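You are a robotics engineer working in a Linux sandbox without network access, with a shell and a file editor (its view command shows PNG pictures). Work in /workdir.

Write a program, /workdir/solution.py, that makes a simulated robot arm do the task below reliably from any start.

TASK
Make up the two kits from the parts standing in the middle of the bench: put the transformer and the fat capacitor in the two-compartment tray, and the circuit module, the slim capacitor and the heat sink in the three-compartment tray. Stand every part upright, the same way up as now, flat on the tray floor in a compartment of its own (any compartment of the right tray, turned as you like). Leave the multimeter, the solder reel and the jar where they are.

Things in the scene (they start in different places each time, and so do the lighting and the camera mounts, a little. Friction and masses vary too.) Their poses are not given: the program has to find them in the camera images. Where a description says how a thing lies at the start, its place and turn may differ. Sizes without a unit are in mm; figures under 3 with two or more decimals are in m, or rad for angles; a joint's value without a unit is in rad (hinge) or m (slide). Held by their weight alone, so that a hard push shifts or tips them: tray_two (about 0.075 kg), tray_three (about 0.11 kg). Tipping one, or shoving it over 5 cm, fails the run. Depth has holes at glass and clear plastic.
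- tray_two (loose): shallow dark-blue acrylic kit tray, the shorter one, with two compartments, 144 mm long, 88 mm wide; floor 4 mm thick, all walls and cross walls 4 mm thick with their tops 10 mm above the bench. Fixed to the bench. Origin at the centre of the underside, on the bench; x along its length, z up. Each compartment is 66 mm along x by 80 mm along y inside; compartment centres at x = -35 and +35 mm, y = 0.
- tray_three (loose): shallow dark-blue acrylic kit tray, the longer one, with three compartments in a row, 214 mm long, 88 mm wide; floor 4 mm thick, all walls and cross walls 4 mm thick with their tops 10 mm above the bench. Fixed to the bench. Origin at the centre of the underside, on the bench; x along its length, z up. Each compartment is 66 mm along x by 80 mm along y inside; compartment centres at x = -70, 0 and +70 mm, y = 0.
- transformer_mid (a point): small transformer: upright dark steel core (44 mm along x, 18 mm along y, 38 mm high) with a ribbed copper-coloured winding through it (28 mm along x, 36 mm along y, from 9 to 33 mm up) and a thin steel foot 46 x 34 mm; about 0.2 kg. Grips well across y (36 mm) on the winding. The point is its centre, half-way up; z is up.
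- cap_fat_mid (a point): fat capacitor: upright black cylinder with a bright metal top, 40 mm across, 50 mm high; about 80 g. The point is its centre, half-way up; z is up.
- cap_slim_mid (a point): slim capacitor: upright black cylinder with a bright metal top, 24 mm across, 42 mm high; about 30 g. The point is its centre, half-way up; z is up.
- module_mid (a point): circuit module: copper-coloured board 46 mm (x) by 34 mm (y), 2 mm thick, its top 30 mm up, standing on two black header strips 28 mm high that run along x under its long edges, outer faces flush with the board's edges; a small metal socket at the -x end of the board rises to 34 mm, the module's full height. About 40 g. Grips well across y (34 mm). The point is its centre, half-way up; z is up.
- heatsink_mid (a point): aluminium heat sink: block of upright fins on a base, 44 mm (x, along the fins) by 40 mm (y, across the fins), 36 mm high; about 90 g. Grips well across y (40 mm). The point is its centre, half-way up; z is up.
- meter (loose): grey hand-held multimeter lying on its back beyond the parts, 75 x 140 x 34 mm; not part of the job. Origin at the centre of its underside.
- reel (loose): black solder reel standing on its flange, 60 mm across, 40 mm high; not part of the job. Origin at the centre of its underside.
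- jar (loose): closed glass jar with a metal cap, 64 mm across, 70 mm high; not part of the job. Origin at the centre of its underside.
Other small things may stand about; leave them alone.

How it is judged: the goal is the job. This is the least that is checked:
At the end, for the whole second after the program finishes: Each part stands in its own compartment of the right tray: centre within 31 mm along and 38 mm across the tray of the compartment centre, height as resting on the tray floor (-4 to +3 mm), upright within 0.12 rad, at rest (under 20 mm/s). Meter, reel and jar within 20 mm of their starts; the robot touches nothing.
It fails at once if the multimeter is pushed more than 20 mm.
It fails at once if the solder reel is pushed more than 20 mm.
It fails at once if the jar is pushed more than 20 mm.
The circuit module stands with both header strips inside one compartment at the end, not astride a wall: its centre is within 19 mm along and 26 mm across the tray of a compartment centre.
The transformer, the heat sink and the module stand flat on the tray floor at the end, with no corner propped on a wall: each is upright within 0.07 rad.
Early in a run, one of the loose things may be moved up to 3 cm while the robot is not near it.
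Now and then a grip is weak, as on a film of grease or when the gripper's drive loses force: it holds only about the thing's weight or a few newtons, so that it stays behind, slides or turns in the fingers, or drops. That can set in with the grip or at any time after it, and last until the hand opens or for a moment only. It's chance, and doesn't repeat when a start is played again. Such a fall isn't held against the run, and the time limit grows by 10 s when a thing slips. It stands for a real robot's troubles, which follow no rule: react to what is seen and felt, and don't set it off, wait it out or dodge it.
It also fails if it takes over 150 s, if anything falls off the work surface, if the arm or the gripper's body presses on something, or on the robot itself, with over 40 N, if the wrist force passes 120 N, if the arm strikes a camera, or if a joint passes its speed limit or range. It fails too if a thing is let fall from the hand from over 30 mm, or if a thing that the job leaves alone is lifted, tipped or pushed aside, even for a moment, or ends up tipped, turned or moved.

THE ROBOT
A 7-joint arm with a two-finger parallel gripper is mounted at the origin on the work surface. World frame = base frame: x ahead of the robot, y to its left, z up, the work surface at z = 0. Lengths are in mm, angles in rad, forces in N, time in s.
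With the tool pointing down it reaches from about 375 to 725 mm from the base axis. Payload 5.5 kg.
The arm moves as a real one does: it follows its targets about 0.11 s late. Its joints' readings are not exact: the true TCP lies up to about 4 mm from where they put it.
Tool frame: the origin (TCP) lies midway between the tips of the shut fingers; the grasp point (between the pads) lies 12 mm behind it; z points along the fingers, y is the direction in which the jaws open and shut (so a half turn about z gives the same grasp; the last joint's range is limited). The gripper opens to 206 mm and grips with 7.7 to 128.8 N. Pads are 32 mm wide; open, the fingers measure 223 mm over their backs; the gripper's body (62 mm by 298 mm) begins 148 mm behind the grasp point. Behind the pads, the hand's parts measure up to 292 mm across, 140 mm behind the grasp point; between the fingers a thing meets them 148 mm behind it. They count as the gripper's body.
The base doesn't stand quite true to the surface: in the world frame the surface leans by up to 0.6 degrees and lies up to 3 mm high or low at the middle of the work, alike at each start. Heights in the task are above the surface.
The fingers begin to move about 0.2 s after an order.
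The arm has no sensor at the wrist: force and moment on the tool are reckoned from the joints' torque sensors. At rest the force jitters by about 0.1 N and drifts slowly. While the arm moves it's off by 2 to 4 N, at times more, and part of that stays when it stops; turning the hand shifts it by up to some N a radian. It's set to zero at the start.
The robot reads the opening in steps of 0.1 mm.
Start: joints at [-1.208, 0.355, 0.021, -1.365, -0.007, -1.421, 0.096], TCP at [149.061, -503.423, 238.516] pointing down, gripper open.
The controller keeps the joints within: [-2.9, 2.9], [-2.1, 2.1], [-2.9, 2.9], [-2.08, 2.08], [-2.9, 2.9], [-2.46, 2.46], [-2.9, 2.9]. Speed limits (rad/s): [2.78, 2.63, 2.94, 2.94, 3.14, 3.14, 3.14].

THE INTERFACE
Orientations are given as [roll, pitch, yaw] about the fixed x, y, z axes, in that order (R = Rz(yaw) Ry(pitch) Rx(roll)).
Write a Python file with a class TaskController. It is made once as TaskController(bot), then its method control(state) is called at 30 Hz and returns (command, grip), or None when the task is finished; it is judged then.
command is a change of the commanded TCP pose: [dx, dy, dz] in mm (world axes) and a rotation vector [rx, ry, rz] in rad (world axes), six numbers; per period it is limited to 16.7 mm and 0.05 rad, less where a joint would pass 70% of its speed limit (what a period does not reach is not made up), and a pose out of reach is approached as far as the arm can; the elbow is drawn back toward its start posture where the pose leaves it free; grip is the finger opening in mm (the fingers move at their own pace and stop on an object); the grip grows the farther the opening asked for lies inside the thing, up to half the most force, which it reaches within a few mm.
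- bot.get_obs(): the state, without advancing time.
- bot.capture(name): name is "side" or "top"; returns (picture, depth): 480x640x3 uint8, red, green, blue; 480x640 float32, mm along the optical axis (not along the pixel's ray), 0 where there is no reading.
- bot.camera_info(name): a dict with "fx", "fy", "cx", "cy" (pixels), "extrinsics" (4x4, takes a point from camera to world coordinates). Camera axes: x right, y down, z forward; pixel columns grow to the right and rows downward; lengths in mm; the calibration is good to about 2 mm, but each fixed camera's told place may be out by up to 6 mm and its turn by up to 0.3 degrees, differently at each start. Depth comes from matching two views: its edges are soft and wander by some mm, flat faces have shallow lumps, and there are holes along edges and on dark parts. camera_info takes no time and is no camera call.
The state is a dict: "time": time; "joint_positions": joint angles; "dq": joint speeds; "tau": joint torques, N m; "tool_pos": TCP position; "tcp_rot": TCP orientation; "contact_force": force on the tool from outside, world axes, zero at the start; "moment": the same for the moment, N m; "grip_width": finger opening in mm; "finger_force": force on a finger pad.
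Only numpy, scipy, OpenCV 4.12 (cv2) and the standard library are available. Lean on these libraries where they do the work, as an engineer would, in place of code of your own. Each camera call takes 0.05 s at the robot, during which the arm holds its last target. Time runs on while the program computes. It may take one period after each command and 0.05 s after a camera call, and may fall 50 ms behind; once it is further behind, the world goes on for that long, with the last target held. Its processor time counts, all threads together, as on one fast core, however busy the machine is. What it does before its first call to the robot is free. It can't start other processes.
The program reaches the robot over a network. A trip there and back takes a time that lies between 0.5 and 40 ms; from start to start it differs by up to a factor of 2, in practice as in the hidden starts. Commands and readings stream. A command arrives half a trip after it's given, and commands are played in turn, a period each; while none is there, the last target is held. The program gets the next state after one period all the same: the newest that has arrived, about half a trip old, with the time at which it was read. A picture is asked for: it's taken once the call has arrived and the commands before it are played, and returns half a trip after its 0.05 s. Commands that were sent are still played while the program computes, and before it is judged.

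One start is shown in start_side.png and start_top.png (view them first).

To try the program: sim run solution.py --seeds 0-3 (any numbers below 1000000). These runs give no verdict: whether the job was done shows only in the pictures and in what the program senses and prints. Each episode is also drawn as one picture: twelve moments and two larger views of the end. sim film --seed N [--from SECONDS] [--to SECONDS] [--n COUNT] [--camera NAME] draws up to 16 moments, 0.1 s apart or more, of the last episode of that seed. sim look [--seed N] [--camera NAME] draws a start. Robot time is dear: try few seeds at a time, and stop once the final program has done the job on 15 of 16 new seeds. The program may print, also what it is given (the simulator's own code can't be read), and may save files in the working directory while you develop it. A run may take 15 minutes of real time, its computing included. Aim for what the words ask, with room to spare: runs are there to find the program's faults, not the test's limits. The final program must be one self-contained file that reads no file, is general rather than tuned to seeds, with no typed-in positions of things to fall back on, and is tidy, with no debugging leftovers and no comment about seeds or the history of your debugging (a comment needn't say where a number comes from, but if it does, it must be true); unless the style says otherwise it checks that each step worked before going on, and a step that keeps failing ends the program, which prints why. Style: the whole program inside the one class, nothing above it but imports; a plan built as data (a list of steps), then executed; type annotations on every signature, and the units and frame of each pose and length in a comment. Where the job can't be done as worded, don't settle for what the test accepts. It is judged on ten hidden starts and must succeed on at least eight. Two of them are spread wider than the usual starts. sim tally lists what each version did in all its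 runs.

View /workdir/start_side.png

View /workdir/start_top.png

```bash
cd /workdir; ls -la; sim --help; sim run --help; python3 -V; nproc
```

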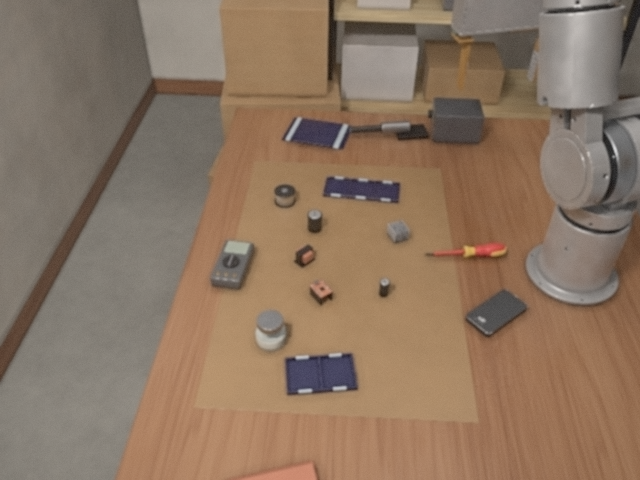

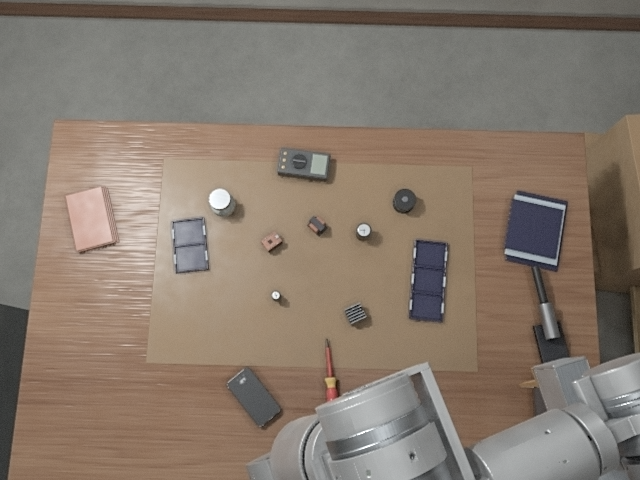

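```text
total 768
drwxr-xr-x  3 agent agent   4096 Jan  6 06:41 .
drwxr-xr-x 23 root  root    4096 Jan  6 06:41 ..
drwxr-xr-x  2 agent agent   4096 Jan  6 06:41 pics
-rw-r--r--  1 agent agent 377972 Jan  1  1970 start_side.png
-rw-r--r--  1 agent agent 389637 Jan  1  1970 start_top.png
usage: sim [-h] {run,look,film,tally} ...

positional arguments:
  {run,look,film,tally}

options:
  -h, --help            show this help message and exit
usage: sim run [-h] [--seeds SEEDS] [--film] program

positional arguments:
  program

options:
  -h, --help     show this help message and exit
  --seeds SEEDS
  --film
Python 3.13.15
4
```

```bash
cd /workdir; mkdir -p data; cat > probe.py <<'E'
import numpy as np, pickle, os, time
class TaskController:
    def __init__(s,bot):
        s.bot=bot
    def control(s,st):
        d={'st':st}
        for n in('top','side'):
            d[n]=[s.bot.capture(n) for _ in range(4)]
            d[n+'_i']=s.bot.camera_info(n)
        k=len(os.listdir('/workdir/data'))
        pickle.dump(d,open(f'/workdir/data/p{k}_{int(time.time()*1000)%100000}.pkl','wb'))
        print(st, d['top_i'], d['side_i'], s.bot.get_obs()['time'])
        return None
E
sim run probe.py --seeds 0-5; ls data pics; sim look --help; sim film --help
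```

```text
seed 0: ran (1.91 s)
  peaks (forces smoothed over 0.04 s; joint_speed as a share of its limit): {'wrist_N': 0.05, 'joint_speed': 0.0}
  printed:
    {'time': 0.0, 'joint_positions': array([-1.20850104,  0.35517414,  0.02127428, -1.36592888, -0.0073297 ,
           -1.42151481,  0.09551031]), 'dq': array([-0.00082039, -0.0002876 , -0.000587  , -0.0002068 ,  0.00027769,
            0.00133932,  0.00018208]), 'tau': array([-4.78179236e-01, -7.40662978e+01, -3.94477653e+00,  2.88166844e+01,
           -2.23034009e+00, -4.18277998e-03,  2.12315733e-02]), 'tool_pos': array([ 148.97757571, -503.02023218,  238.10103248]), 'tcp_rot': array([-3.14153310e+00,  9.57290766e-04, -1.28296741e+00]), 'contact_force': array([0., 0., 0.]), 'moment': array([-0.0016267 , -0.00105221, -0.00244682]), 'finger_force': 0.0, 'grip_width': 205.547} {'fx': 611.7792285274771, 'fy': 611.7792285274771, 'cx': 323.2529903927532, 'cy': 241.19586806386454, 'extrinsics': array([[-1.98009079e-02, -9.73932172e-01,  2.25973555e-01,
             2.54682965e+02],
           [-9.99803889e-01,  1.93626723e-02, -4.15577489e-03,
            -1.69715865e+01],
           [-3.28009020e-04, -2.26011527e-01, -9.74124572e-01,
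             1.61073004e+03],
           [ 0.00000000e+00,  0.00000000e+00,  0.00000000e+00,
             1.00000000e+00]])} {'fx': 607.92035859082, 'fy': 607.92035859082, 'cx': 325.8132597931897, 'cy': 241.77421505803213, 'extrinsics': array([[-9.98023641e-01, -4.59732317e-02,  4.28400998e-02,
             5.53423324e+02],
           [-6.25744460e-02,  6.64511887e-01, -7.44653202e-01,
             1.08411281e+03],
           [ 5.76635861e-03, -7.45862195e-01, -6.66075322e-01,
             1.03562811e+03],
           [ 0.00000000e+00,  0.00000000e+00,  0.00000000e+00,
             1.00000000e+00]])} 0.6
seed 1: ran (1.91 s)
  peaks (forces smoothed over 0.04 s; joint_speed as a share of its limit): {'wrist_N': 0.05, 'joint_speed': 0.0}
  printed:
    {'time': 0.0, 'joint_positions': array([-1.20849418,  0.35518042,  0.02126472, -1.3659357 , -0.00732776,
           -1.42149668,  0.09549676]), 'dq': array([-7.09185365e-04, -5.17602292e-06,  8.63912702e-04,  4.51094697e-04,
            3.73146755e-04,  7.62063329e-04,  3.99959810e-04]), 'tau': array([-4.75096809e-01, -7.40433616e+01, -3.93375027e+00,  2.88439873e+01,
           -2.20990882e+00,  4.62632181e-03,  2.08724544e-02]), 'tool_pos': array([ 148.97838535, -503.02348129,  238.09561343]), 'tcp_rot': array([-3.14153388e+00,  9.52233036e-04, -1.28295621e+00]), 'contact_force': array([0., 0., 0.]), 'moment': array([ 0.00241454, -0.00552436,  0.00163444]), 'finger_force': 0.0, 'grip_width': 205.547} {'fx': 611.7792285274771, 'fy': 611.7792285274771, 'cx': 323.2529903927532, 'cy': 241.19586806386454, 'extrinsics': array([[-3.38263230e-02, -9.72321581e-01,  2.31185042e-01,
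             2.36964761e+02],
           [-9.99396347e-01,  3.47408834e-02, -1.15028865e-04,
            -6.35384537e+00],
           [-7.91972755e-03, -2.31049378e-01, -9.72909792e-01,
             1.63158829e+03],
           [ 0.00000000e+00,  0.00000000e+00,  0.00000000e+00,
             1.00000000e+00]])} {'fx': 607.92035859082, 'fy': 607.92035859082, 'cx': 325.8132597931897, 'cy': 241.77421505803213, 'extrinsics': array([[-9.99180261e-01, -1.16987472e-03,  4.04652606e-02,
             5.52844236e+02],
           [-3.08189171e-02,  6.70115860e-01, -7.41616429e-01,
             1.09847277e+03],
           [-2.62488146e-02, -7.42255593e-01, -6.69602595e-01,
             1.05001040e+03],
           [ 0.00000000e+00,  0.00000000e+00,  0.00000000e+00,
             1.00000000e+00]])} 0.6
seed 2: ran (1.91 s)
  peaks (forces smoothed over 0.04 s; joint_speed as a share of its limit): {'wrist_N': 0.05, 'joint_speed': 0.0}
  printed:
    {'time': 0.0, 'joint_positions': array([-1.20848495,  0.35518065,  0.02126912, -1.36592952, -0.00733522,
           -1.42149118,  0.09550133]), 'dq': array([ 0.00041416,  0.00029825,  0.00049857, -0.00076122,  0.00027927,
            0.00037403,  0.00016488]), 'tau': array([-4.78593014e-01, -7.40644144e+01, -3.96803021e+00,  2.88164342e+01,
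           -2.22405647e+00, -2.62613378e-03, -3.57753658e-03]), 'tool_pos': array([ 148.98435565, -503.02856838,  238.09797796]), 'tcp_rot': array([-3.14153860e+00,  9.40245425e-04, -1.28294635e+00]), 'contact_force': array([0., 0., 0.]), 'moment': array([ 0.00060809,  0.00317247, -0.00172784]), 'finger_force': 0.0, 'grip_width': 205.547} {'fx': 611.7792285274771, 'fy': 611.7792285274771, 'cx': 323.2529903927532, 'cy': 241.19586806386454, 'extrinsics': array([[-6.81624428e-02, -9.70982797e-01,  2.29229773e-01,
             2.48340006e+02],
           [-9.97666040e-01,  6.54069919e-02, -1.96060507e-02,
             1.06129951e+01],
           [ 4.04390799e-03, -2.30031157e-01, -9.73174863e-01,
             1.63697656e+03],
           [ 0.00000000e+00,  0.00000000e+00,  0.00000000e+00,
             1.00000000e+00]])} {'fx': 607.92035859082, 'fy': 607.92035859082, 'cx': 325.8132597931897, 'cy': 241.77421505803213, 'extrinsics': array([[-9.97574153e-01, -4.05772405e-02,  5.65623250e-02,
             5.48897661e+02],
           [-6.91577694e-02,  6.70355807e-01, -7.38810053e-01,
             1.10245088e+03],
           [-7.93800984e-03, -7.40929537e-01, -6.71535858e-01,
             1.07171968e+03],
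           [ 0.00000000e+00,  0.00000000e+00,  0.00000000e+00,
             1.00000000e+00]])} 0.6
seed 3: ran (1.83 s)
  peaks (forces smoothed over 0.04 s; joint_speed as a share of its limit): {'wrist_N': 0.04, 'joint_speed': 0.0}
  printed:
    {'time': 0.0, 'joint_positions': array([-1.2084916 ,  0.35517942,  0.02126228, -1.3659303 , -0.00731853,
           -1.42150029,  0.09550349]), 'dq': array([ 1.71969428e-05,  4.48340464e-04, -1.07257869e-04, -5.84156223e-04,
           -8.91740540e-05, -2.77911145e-04,  6.57077643e-05]), 'tau': array([-4.55306808e-01, -7.40546198e+01, -3.95605548e+00,  2.87954877e+01,
           -2.22465277e+00,  1.06866033e-02,  2.56593342e-02]), 'tool_pos': array([ 148.98275622, -503.02271719,  238.09762516]), 'tcp_rot': array([-3.14152541e+00,  9.50258734e-04, -1.28296406e+00]), 'contact_force': array([0., 0., 0.]), 'moment': array([-0.00160698, -0.002234  , -0.00341617]), 'finger_force': 0.0, 'grip_width': 205.547} {'fx': 611.7792285274771, 'fy': 611.7792285274771, 'cx': 323.2529903927532, 'cy': 241.19586806386454, 'extrinsics': array([[ 2.29853839e-02, -9.78058154e-01,  2.07060185e-01,
             2.61359658e+02],
           [-9.99735668e-01, -2.25939295e-02,  4.25543486e-03,
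            -6.18311312e+00],
           [ 5.16240476e-04, -2.07103265e-01, -9.78318952e-01,
             1.63805497e+03],
           [ 0.00000000e+00,  0.00000000e+00,  0.00000000e+00,
             1.00000000e+00]])} {'fx': 607.92035859082, 'fy': 607.92035859082, 'cx': 325.8132597931897, 'cy': 241.77421505803213, 'extrinsics': array([[-9.98283016e-01, -3.54514892e-02,  4.66284368e-02,
             5.32964028e+02],
           [-5.84874097e-02,  6.46785073e-01, -7.60426388e-01,
             1.10796838e+03],
           [-3.20032900e-03, -7.61847925e-01, -6.47748020e-01,
             1.03606513e+03],
           [ 0.00000000e+00,  0.00000000e+00,  0.00000000e+00,
             1.00000000e+00]])} 0.525
seed 4: ran (1.92 s)
  peaks (forces smoothed over 0.04 s; joint_speed as a share of its limit): {'wrist_N': 0.05, 'joint_speed': 0.0}
  printed:
    {'time': 0.0, 'joint_positions': array([-1.20849256,  0.35518071,  0.02126719, -1.3659248 , -0.00732633,
           -1.42150076,  0.09548861]), 'dq': array([-2.79783397e-04, -3.10356420e-04, -3.06313003e-04, -2.74468175e-05,
            2.02496026e-04,  3.24720905e-05,  6.37359838e-05]), 'tau': array([-4.70361966e-01, -7.40829767e+01, -3.96443711e+00,  2.88206404e+01,
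           -2.23508673e+00,  2.75688864e-02, -9.13382440e-03]), 'tool_pos': array([ 148.9825095 , -503.02632703,  238.09919029]), 'tcp_rot': array([-3.14153099e+00,  9.45926067e-04, -1.28294442e+00]), 'contact_force': array([0., 0., 0.]), 'moment': array([ 0.00634525, -0.00455743,  0.00681408]), 'finger_force': 0.0, 'grip_width': 205.547} {'fx': 611.7792285274771, 'fy': 611.7792285274771, 'cx': 323.2529903927532, 'cy': 241.19586806386454, 'extrinsics': array([[ 6.49637229e-02, -9.70660092e-01,  2.31513930e-01,
             2.37986327e+02],
           [-9.97865032e-01, -6.47509877e-02,  8.52574050e-03,
            -1.94493996e+01],
           [ 6.71515958e-03, -2.31573519e-01, -9.72794229e-01,
             1.63501592e+03],
           [ 0.00000000e+00,  0.00000000e+00,  0.00000000e+00,
             1.00000000e+00]])} {'fx': 607.92035859082, 'fy': 607.92035859082, 'cx': 325.8132597931897, 'cy': 241.77421505803213, 'extrinsics': array([[-9.99792455e-01, -9.94094694e-03,  1.77826818e-02,
             5.68329116e+02],
           [-1.98243067e-02,  6.75879563e-01, -7.36745420e-01,
             1.07136124e+03],
           [-4.69500409e-03, -7.36945042e-01, -6.75936360e-01,
             1.06476921e+03],
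           [ 0.00000000e+00,  0.00000000e+00,  0.00000000e+00,
             1.00000000e+00]])} 0.6083
seed 5: ran (1.87 s)
  peaks (forces smoothed over 0.04 s; joint_speed as a share of its limit): {'wrist_N': 0.05, 'joint_speed': 0.0}
  printed:
    {'time': 0.0, 'joint_positions': array([-1.20849109,  0.35517344,  0.02126541, -1.36594075, -0.00732503,
           -1.42150937,  0.09548654]), 'dq': array([-0.00043291, -0.00064677,  0.00027408, -0.00021866,  0.00024604,
           -0.00077434, -0.00037718]), 'tau': array([-4.60795341e-01, -7.40885476e+01, -3.94341573e+00,  2.87849303e+01,
           -2.23922562e+00, -8.32229801e-03,  3.05914835e-02]), 'tool_pos': array([ 148.9785119 , -503.01511516,  238.09724325]), 'tcp_rot': array([-3.14153211e+00,  9.63209598e-04, -1.28294261e+00]), 'contact_force': array([0., 0., 0.]), 'moment': array([-0.00053625,  0.00143536,  0.0023009 ]), 'finger_force': 0.0, 'grip_width': 205.547} {'fx': 611.7792285274771, 'fy': 611.7792285274771, 'cx': 323.2529903927532, 'cy': 241.19586806386454, 'extrinsics': array([[-7.84245590e-02, -9.71570845e-01,  2.23382367e-01,
             2.47008154e+02],
           [-9.96918630e-01,  7.68087234e-02, -1.59268952e-02,
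             5.47006143e+00],
           [-1.68360743e-03, -2.23943103e-01, -9.74600765e-01,
             1.62272572e+03],
           [ 0.00000000e+00,  0.00000000e+00,  0.00000000e+00,
             1.00000000e+00]])} {'fx': 607.92035859082, 'fy': 607.92035859082, 'cx': 325.8132597931897, 'cy': 241.77421505803213, 'extrinsics': array([[-9.98750991e-01, -3.16080054e-03,  4.98644913e-02,
             5.35815073e+02],
           [-3.94415722e-02,  6.62536521e-01, -7.47990455e-01,
             1.09517334e+03],
           [-3.06727979e-02, -7.49022942e-01, -6.61833674e-01,
             1.05529048e+03],
           [ 0.00000000e+00,  0.00000000e+00,  0.00000000e+00,
             1.00000000e+00]])} 0.5583
6 run
data:
p0_24719.pkl
p1_24870.pkl
p2_25004.pkl
p3_25079.pkl
p4_29914.pkl
p5_30028.pkl

pics:
usage: sim look [-h] [--seed SEED] [--camera CAMERA]

options:
  -h, --help       show this help message and exit
  --seed SEED
  --camera CAMERA
usage: sim film [-h] [--seed SEED] [--from START] [--to STOP] [--n N]
                [--camera CAMERA]

options:
  -h, --help       show this help message and exit
  --seed SEED
  --from START
  --to STOP
  --n N
  --camera CAMERA
```

```bash
cd /workdir; cat > viz.py <<'E'
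import numpy as np,cv2,pickle,glob,sys
def cloud(dep,i):
    v,u=np.mgrid[:480,:640]
    P=np.stack([(u-i['cx'])/i['fx']*dep,(v-i['cy'])/i['fy']*dep,dep],-1)
    E=i['extrinsics'];return P@E[:3,:3].T+E[:3,3]
if __name__=='__main__':
  fs=sorted(glob.glob('data/p*.pkl'))
  for cam,(a,b,c,e) in(('top',(130,390,140,500)),('side',(150,410,160,520))):
    rows=[]
    for f in fs:
        d=pickle.load(open(f,'rb'))
        im=np.mean([x[0] for x in d[cam]],0).astype(np.uint8)[:,:,::-1]
        dep=d[cam][0][1]
        z=cloud(dep,d[cam+'_i'])[...,2]
        zc=cv2.applyColorMap(np.clip((z+15)*3,0,255).astype(np.uint8),cv2.COLORMAP_TURBO);zc[dep==0]=0
        rows.append(cv2.resize(np.hstack([im[a:b,c:e],zc[a:b,c:e]]),None,fx=2.5,fy=2.5,interpolation=cv2.INTER_CUBIC))
    for k in range(3): cv2.imwrite(f'v_{cam}{k}.png',np.vstack(rows[2*k:2*k+2]))
E
python3 viz.py
```

View /workdir/v_top0.png

View /workdir/v_side0.png

View /workdir/v_top1.png

View /workdir/v_top2.png

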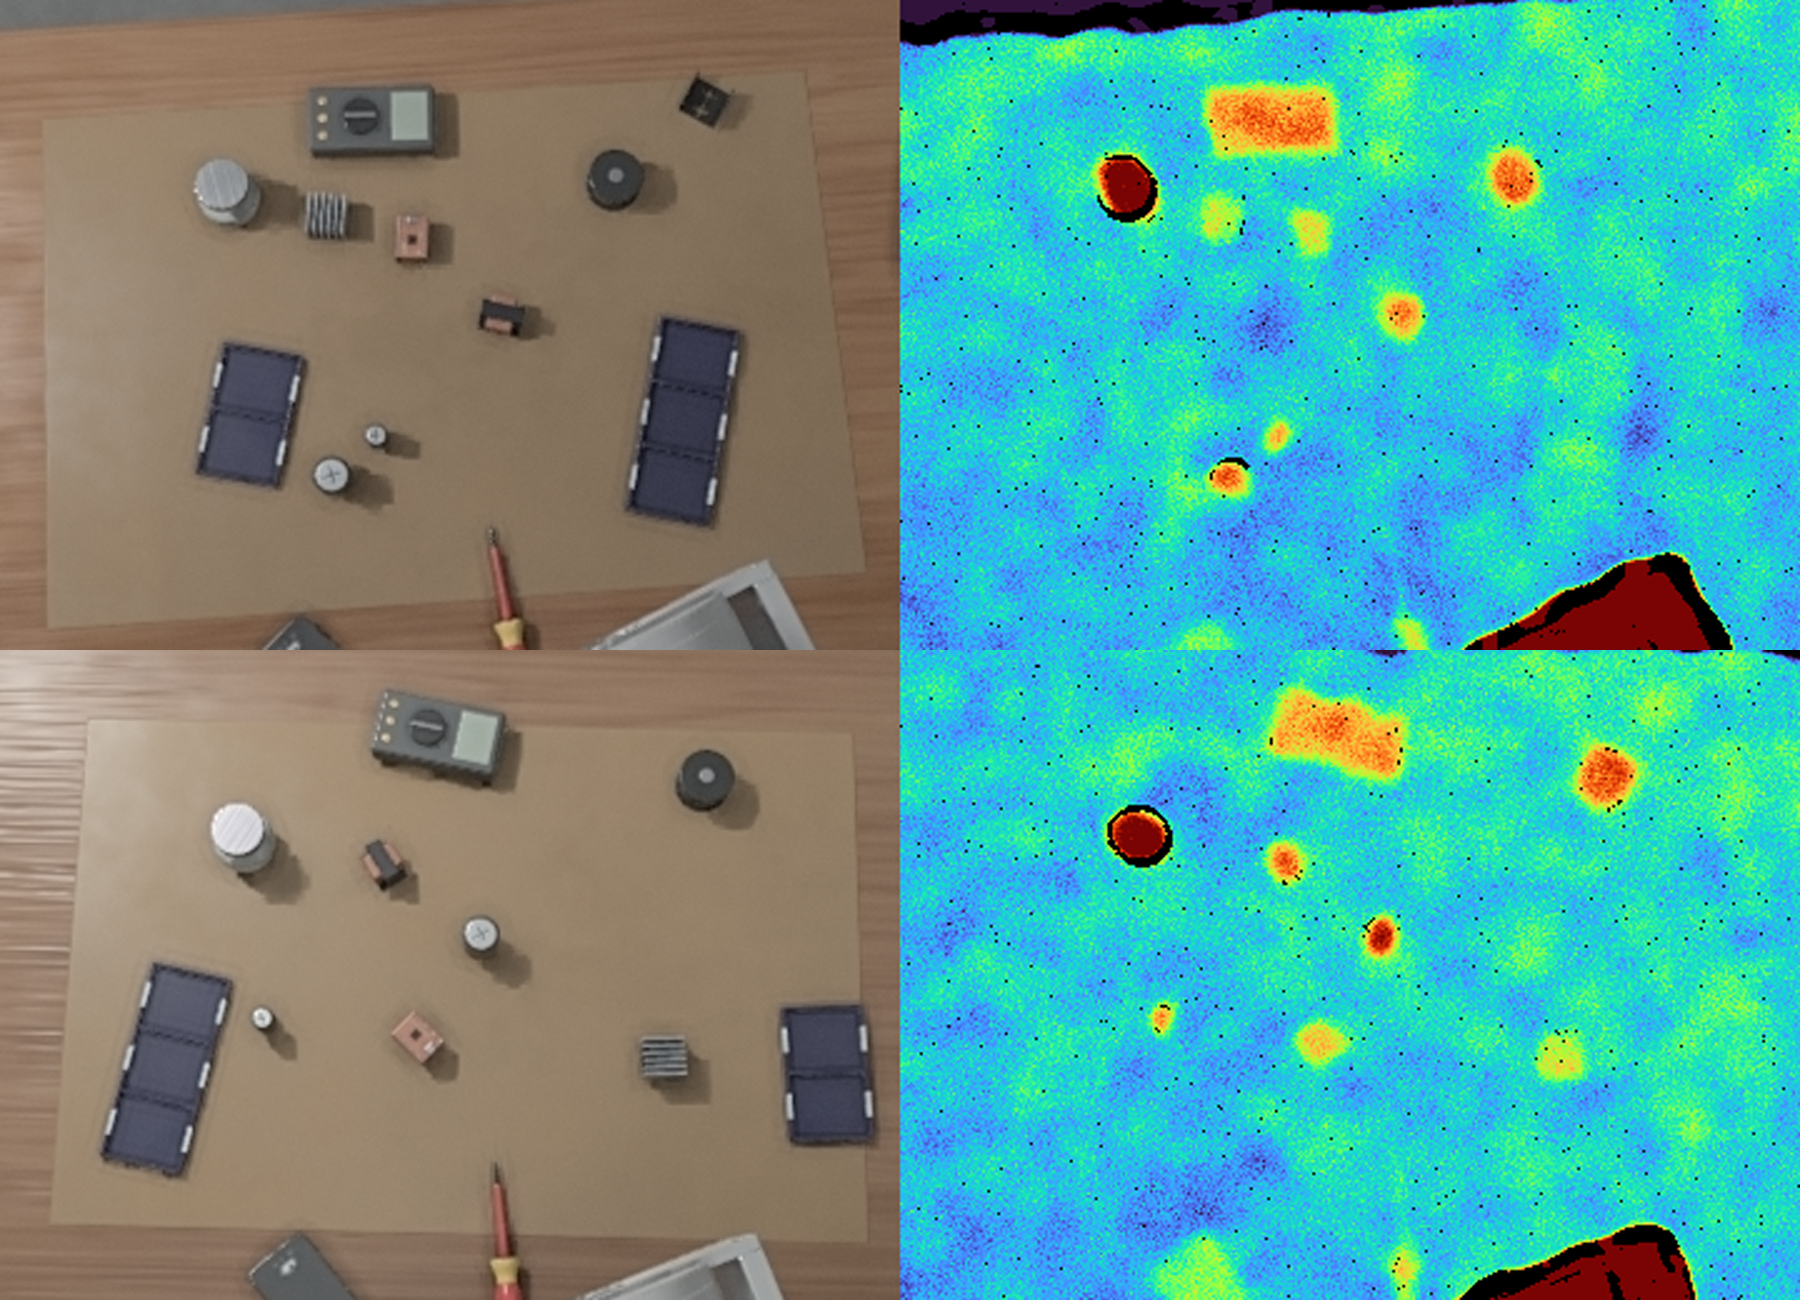

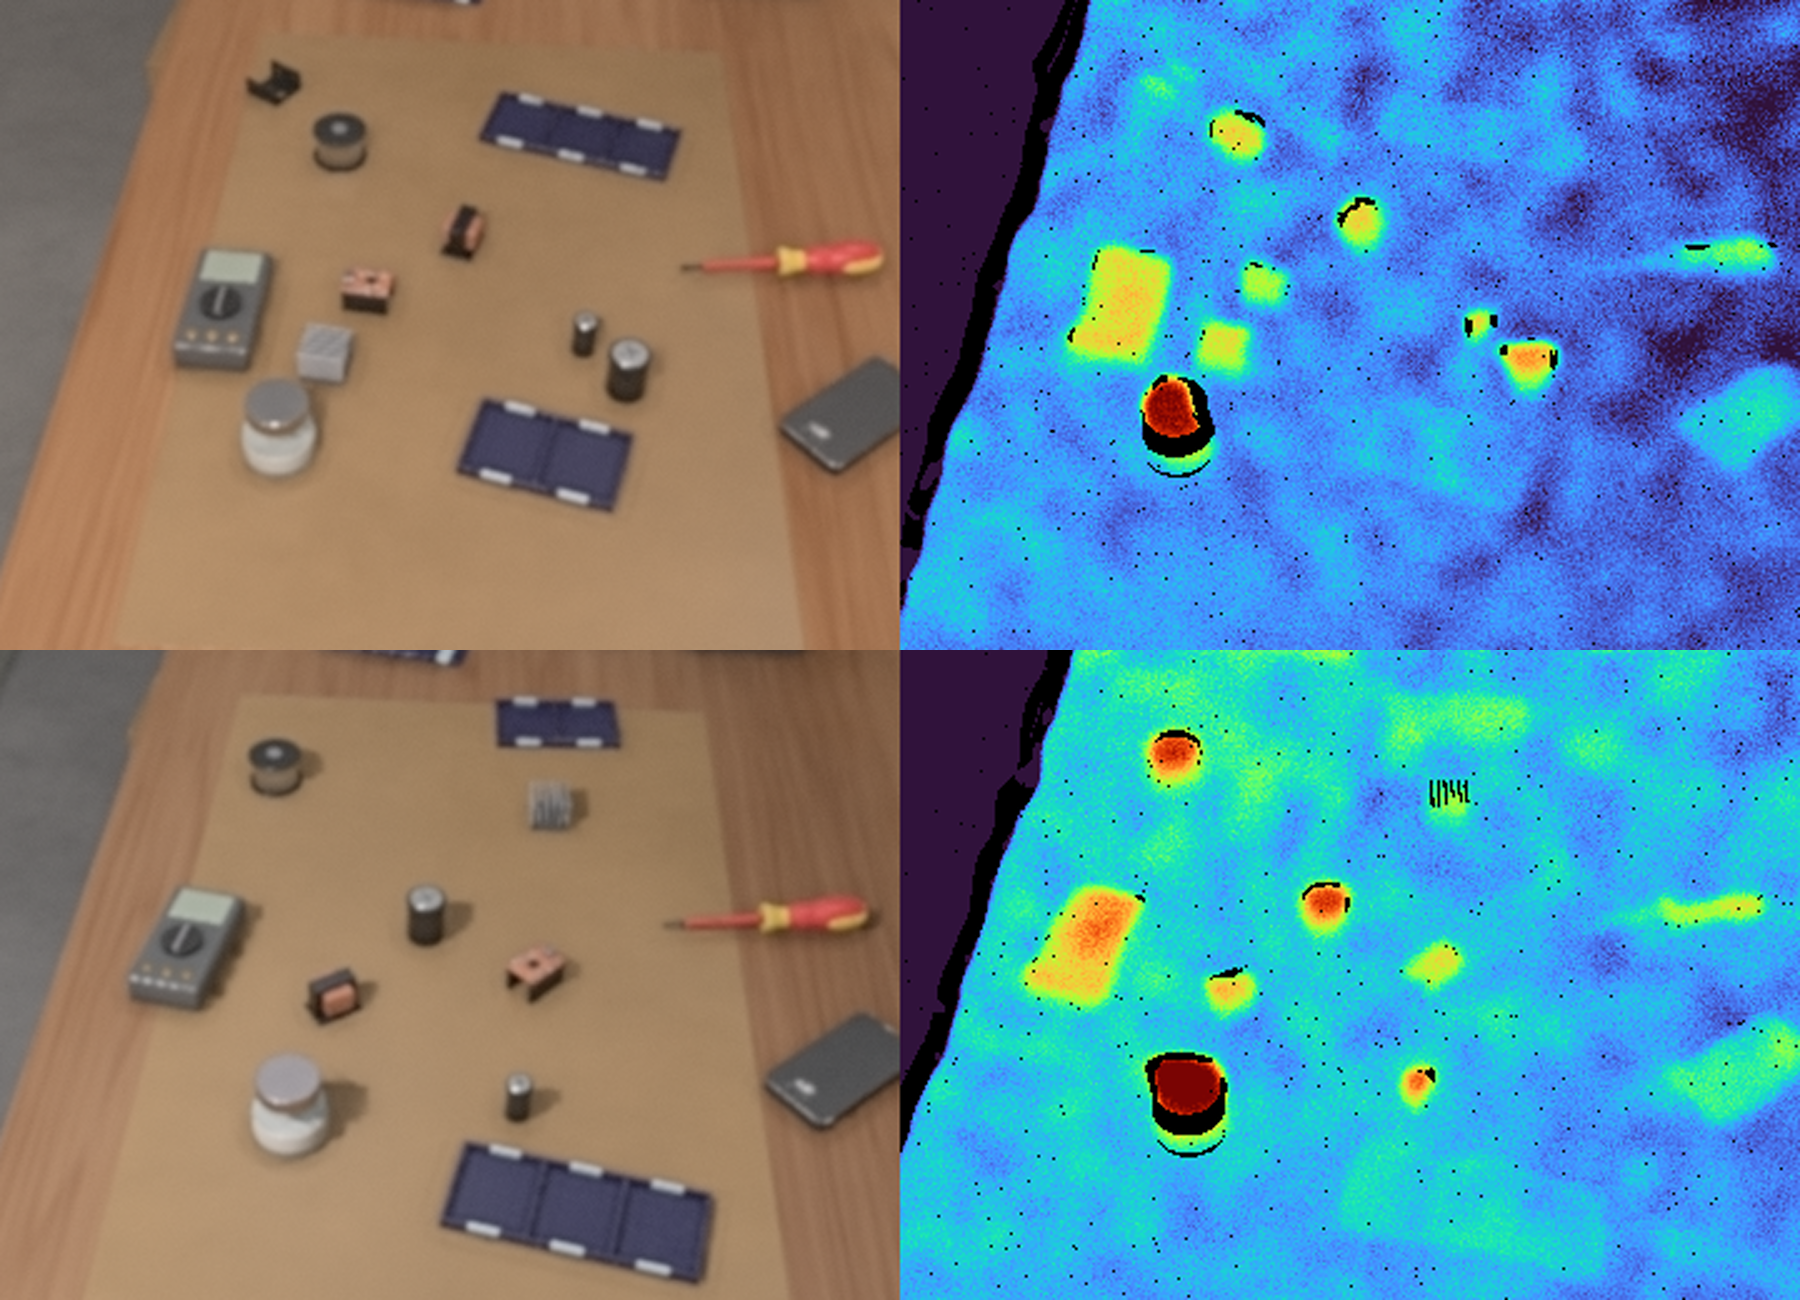

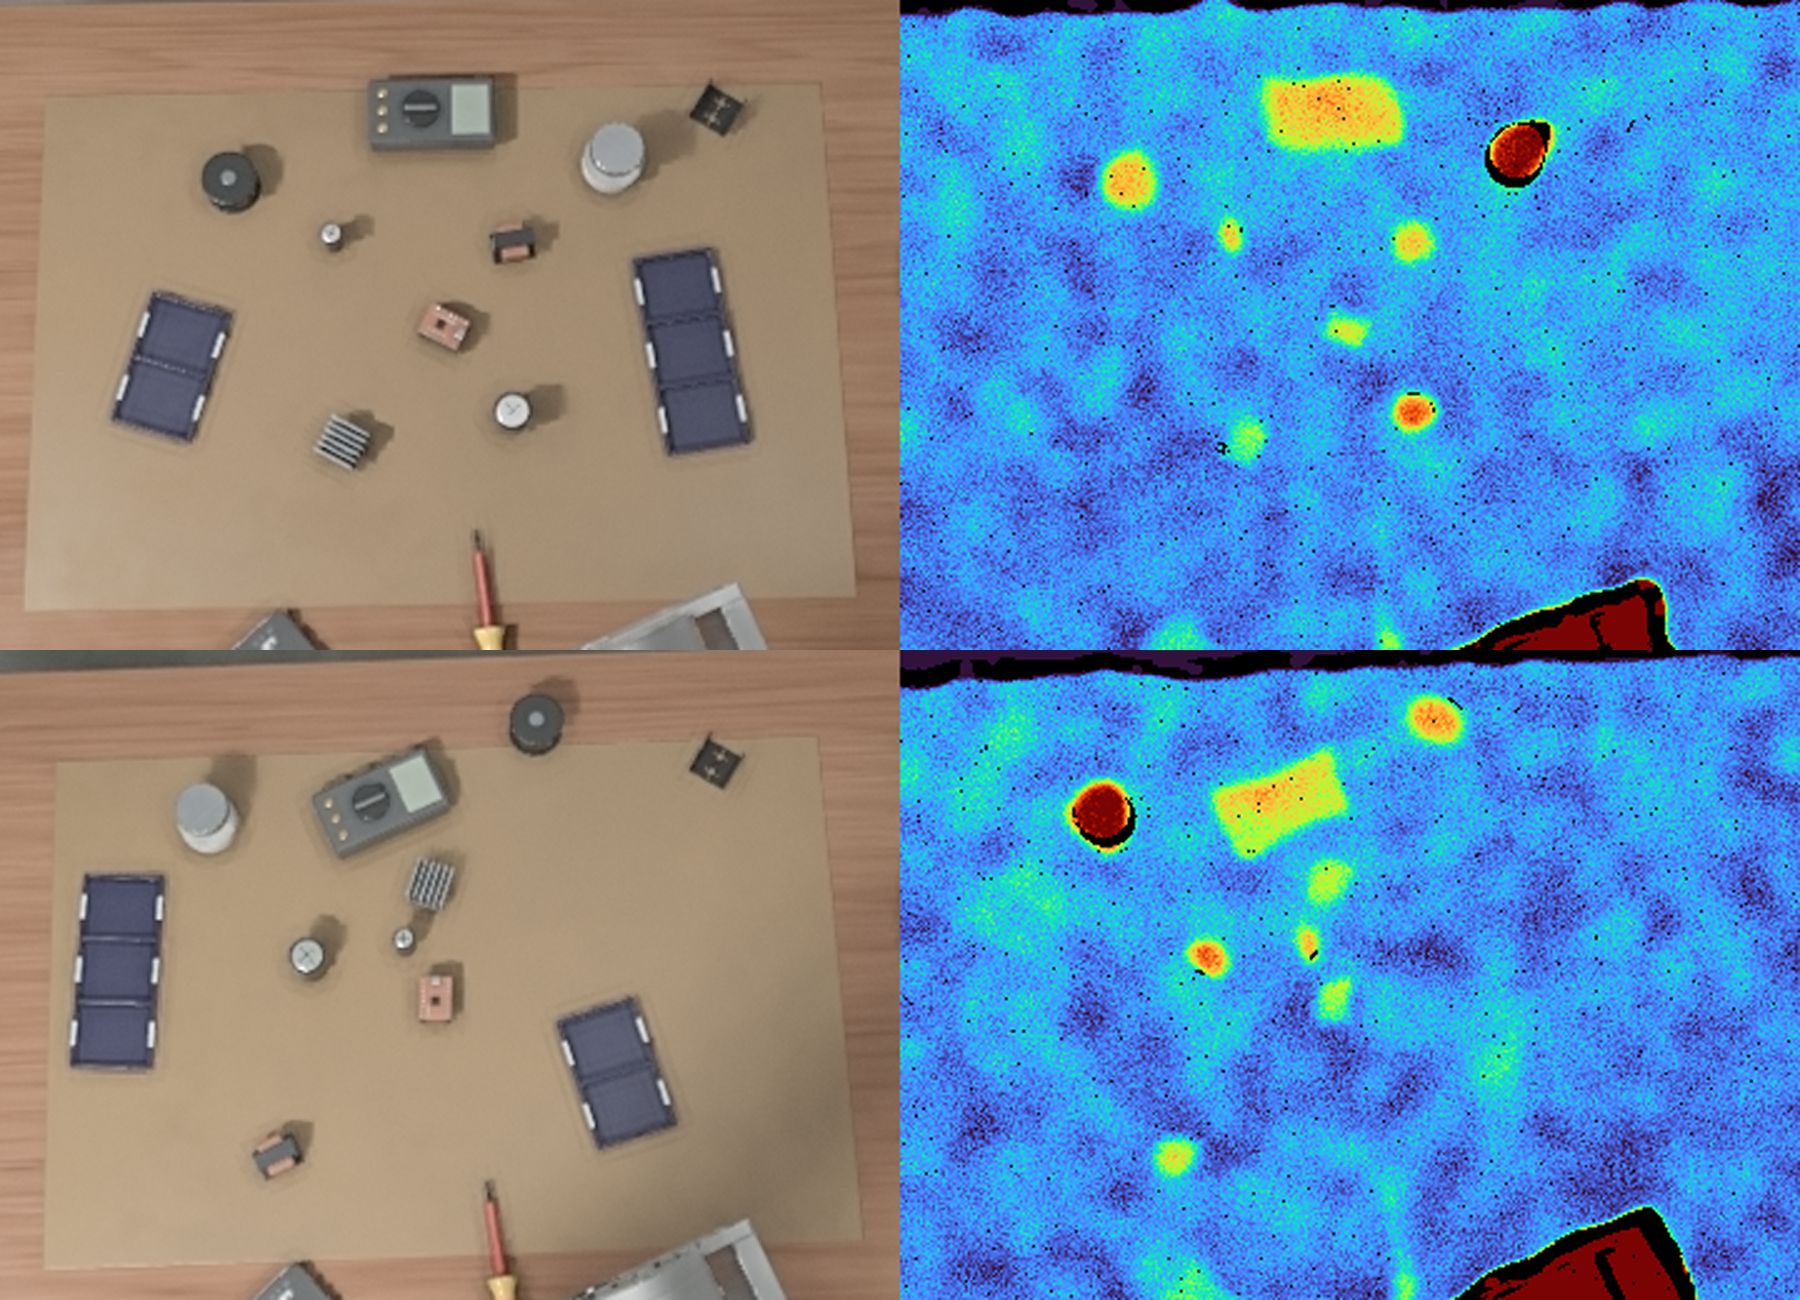

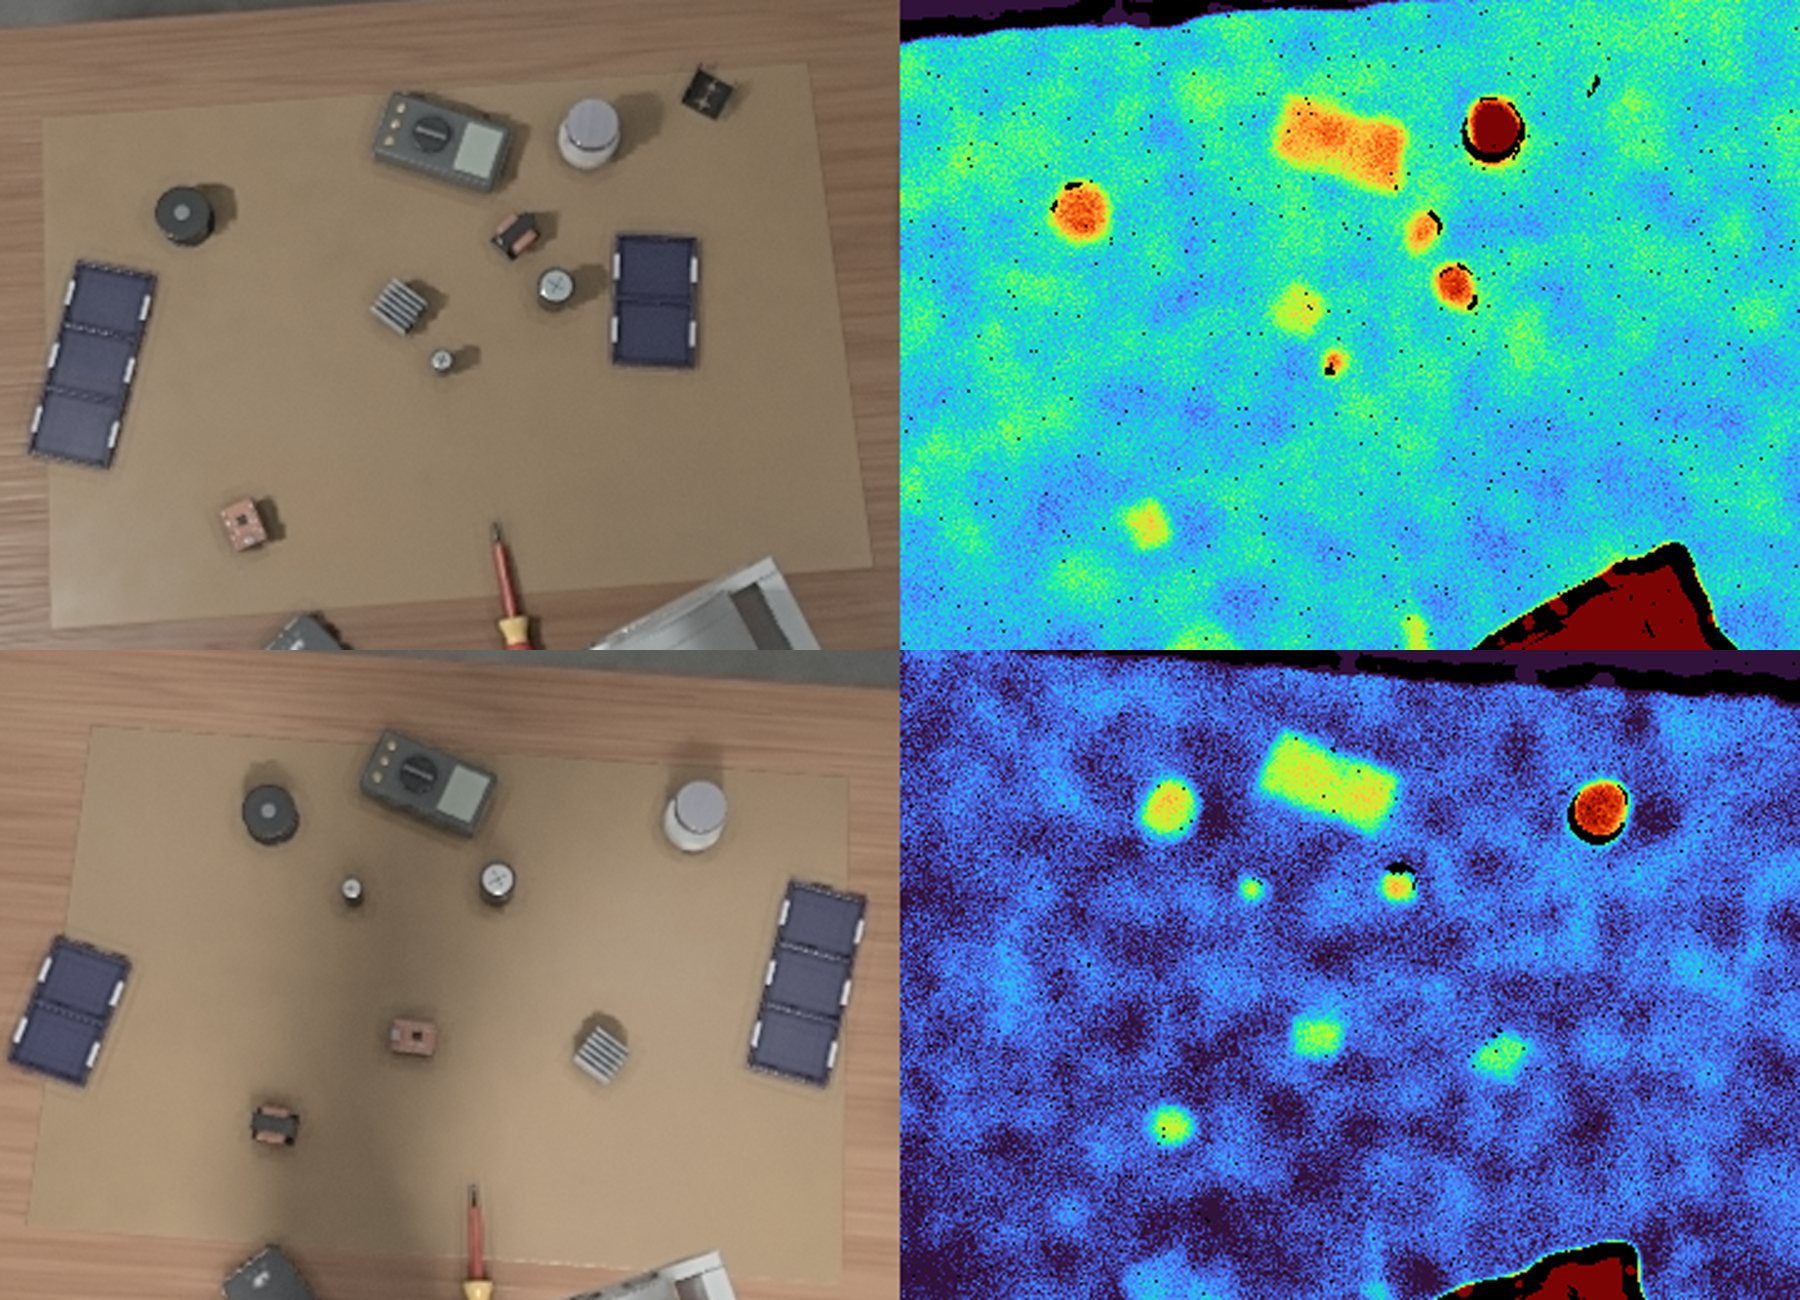

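```bash
cd /workdir; mkdir -p d2; cat > probe2.py <<'E'
import numpy as np, pickle, os, time
from scipy.spatial.transform import Rotation as Rot
class TaskController:
    def __init__(s,bot):
        s.bot=bot; s.g=s.run(); s.grip=206; s.log=[]; s.shots=[]
    def control(s,st):
        s.st=st
        if not s.log: s.p=np.array(st['tool_pos']); s.R=Rot.from_euler('xyz',st['tcp_rot'])
        s.log.append((st,s.p.copy(),s.grip))
        c=next(s.g,None)
        if c is None:
            pickle.dump((s.log,s.shots,{n:s.bot.camera_info(n) for n in('top','side')}),open(f'/workdir/d2/q{len(os.listdir("/workdir/d2"))}.pkl','wb'));return None
        return c,s.grip
    def move(s,p,yaw,v=300):
        R=Rot.from_euler('xyz',[np.pi,0,yaw]); d=np.array(p)-s.p; r=(R*s.R.inv()).as_rotvec()
        n=int(max(np.linalg.norm(d)/v,np.linalg.norm(r)/1.0,.3)*1.5*30)
        t=np.linspace(0,1,n+1); w=np.diff(3*t*t-2*t**3)
        for k in w:
            s.p=s.p+d*k; yield np.r_[d*k,r*k]
        s.R=R
    def wait(s,t):
        for _ in range(int(t*30)): yield np.zeros(6)
    def shot(s):
        yield from s.wait(.5)
        print(s.p,s.st['tool_pos'].round(1),s.st['tcp_rot'].round(3),s.st['joint_positions'].round(2),s.st['contact_force'].round(1),s.st['grip_width'])
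        s.shots.append((s.st,s.bot.capture('top'),s.bot.capture('side')))
    def run(s):
        yield from s.shot()
        s.grip=70
        yield from s.move([450,-330,130],-1.57); yield from s.shot()
        yield from s.move([550,-80,110],-1.57); yield from s.shot()
        s.grip=0
        yield from s.move([550,-80,110],0); yield from s.shot()
        yield from s.move([550,-80,110],1.57); yield from s.shot()
        yield from s.move([690,100,110],1.57); yield from s.shot()
        yield from s.move([450,330,110],1.57); yield from s.shot()
        yield from s.move([450,-100,110],0)
        yield from s.move([450,-100,20],0); yield from s.shot()
        f0=s.st['contact_force'][2]
        while s.st['contact_force'][2]-f0<6 and s.p[2]>-12:
            s.p[2]-=.4; yield np.array([0,0,-.4,0,0,0])
        yield from s.shot()
        yield from s.move([450,-100,110],0)
E
sim run probe2.py --seeds 0; cat > v2.py <<'E'
import pickle,cv2,numpy as np
log,shots,ci=pickle.load(open('d2/q0.pkl','rb'))
for k,n in((1,'top'),(2,'side')):
    ims=[s[k][0][:,:,::-1] for s in shots[:9]]
    cv2.imwrite(f'v_{n}.png',np.vstack([np.hstack(ims[3*i:3*i+3]) for i in range(3)]))
for st,p,g in log[-110:-20]: print(round(st['time'],2),p[2].round(1),st['tool_pos'][2].round(2),st['contact_force'].round(1))
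E
python3 v2.py; ls pics; for i in 10 11; do sim look --seed $i --camera top; done
```

View /workdir/v_top.png

View /workdir/v_side.png

```text
seed 0: stopped at 20.79 s: the force at the wrist passed 120 N (20.79 s)
  peaks (forces smoothed over 0.04 s; joint_speed as a share of its limit): {'wrist_N': 120.82, 'joint_speed': 0.31}
  printed:
    [ 148.97757571 -503.02023218  238.10103248] [ 149.  -503.   238.1] [-3.142e+00  1.000e-03 -1.283e+00] [-1.21  0.36  0.02 -1.37 -0.01 -1.42  0.1 ] [-0.  0. -0.] 205.547
    [ 450. -330.  130.] [ 450.3 -330.4  130.7] [-3.142e+00 -1.000e-03 -1.570e+00] [-0.59  0.48  0.06 -1.48 -0.03 -1.18  1.05] [ 1.  -0.  -0.7] 69.978
    [550. -80. 110.] [550.8 -81.9 110.6] [-3.140e+00 -2.000e-03 -1.571e+00] [-0.11  0.49  0.08 -1.52 -0.04 -1.13  1.54] [ 0.6  0.1 -0.7] 69.978
    [550. -80. 110.] [549.7 -80.6 111. ] [ 3.141e+00 -1.000e-03  0.000e+00] [-0.21  0.46  0.21 -1.57 -0.1  -1.13  0.03] [-4.8 -1.7 -1.5] 0.428
    [550. -80. 110.] [551.4 -80.5 112.5] [ 3.137 -0.     1.57 ] [-0.24  0.45  0.26 -1.58 -0.12 -1.13 -1.52] [-4.2 -8.7  0. ] 0.428
    [690. 100. 110.] [689.6  97.4 109.2] [-3.140e+00  2.000e-03  1.568e+00] [ 0.07  0.76  0.29 -1.03 -0.21 -1.38 -1.24] [-3.2 -7.9 -0.4] 0.428
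    [450. 330. 110.] [450.  327.9 111.6] [ 3.141e+00 -1.000e-03  1.567e+00] [ 0.63  0.48  0.12 -1.53 -0.06 -1.13 -0.8 ] [-4.  -9.6 -0.9] 0.428
    [ 450. -100.   20.] [451.6 -99.6  21.1] [-3.14e+00 -3.00e-03 -0.00e+00] [ 0.06  0.53 -0.25 -1.82  0.17 -0.82 -0.27] [-6.4 -3.3 -0.6] 0.428
seed 0 drawn, picture: /workdir/pics/film_7_0.png
1 run
film_7_0.png
picture: /workdir/pics/look_1.png
picture: /workdir/pics/look_2.png
Traceback (most recent call last):
  File "/workdir/v2.py", line 2, in <module>
    log,shots,ci=pickle.load(open('d2/q0.pkl','rb'))
                             ~~~~^^^^^^^^^^^^^^^^^^
FileNotFoundError: [Errno 2] No such file or directory: 'd2/q0.pkl'
```

```text
The path /workdir/v_top.png does not exist. Please provide a valid path.
```

```text
The path /workdir/v_side.png does not exist. Please provide a valid path.
```

View /workdir/pics/film_7_0.png

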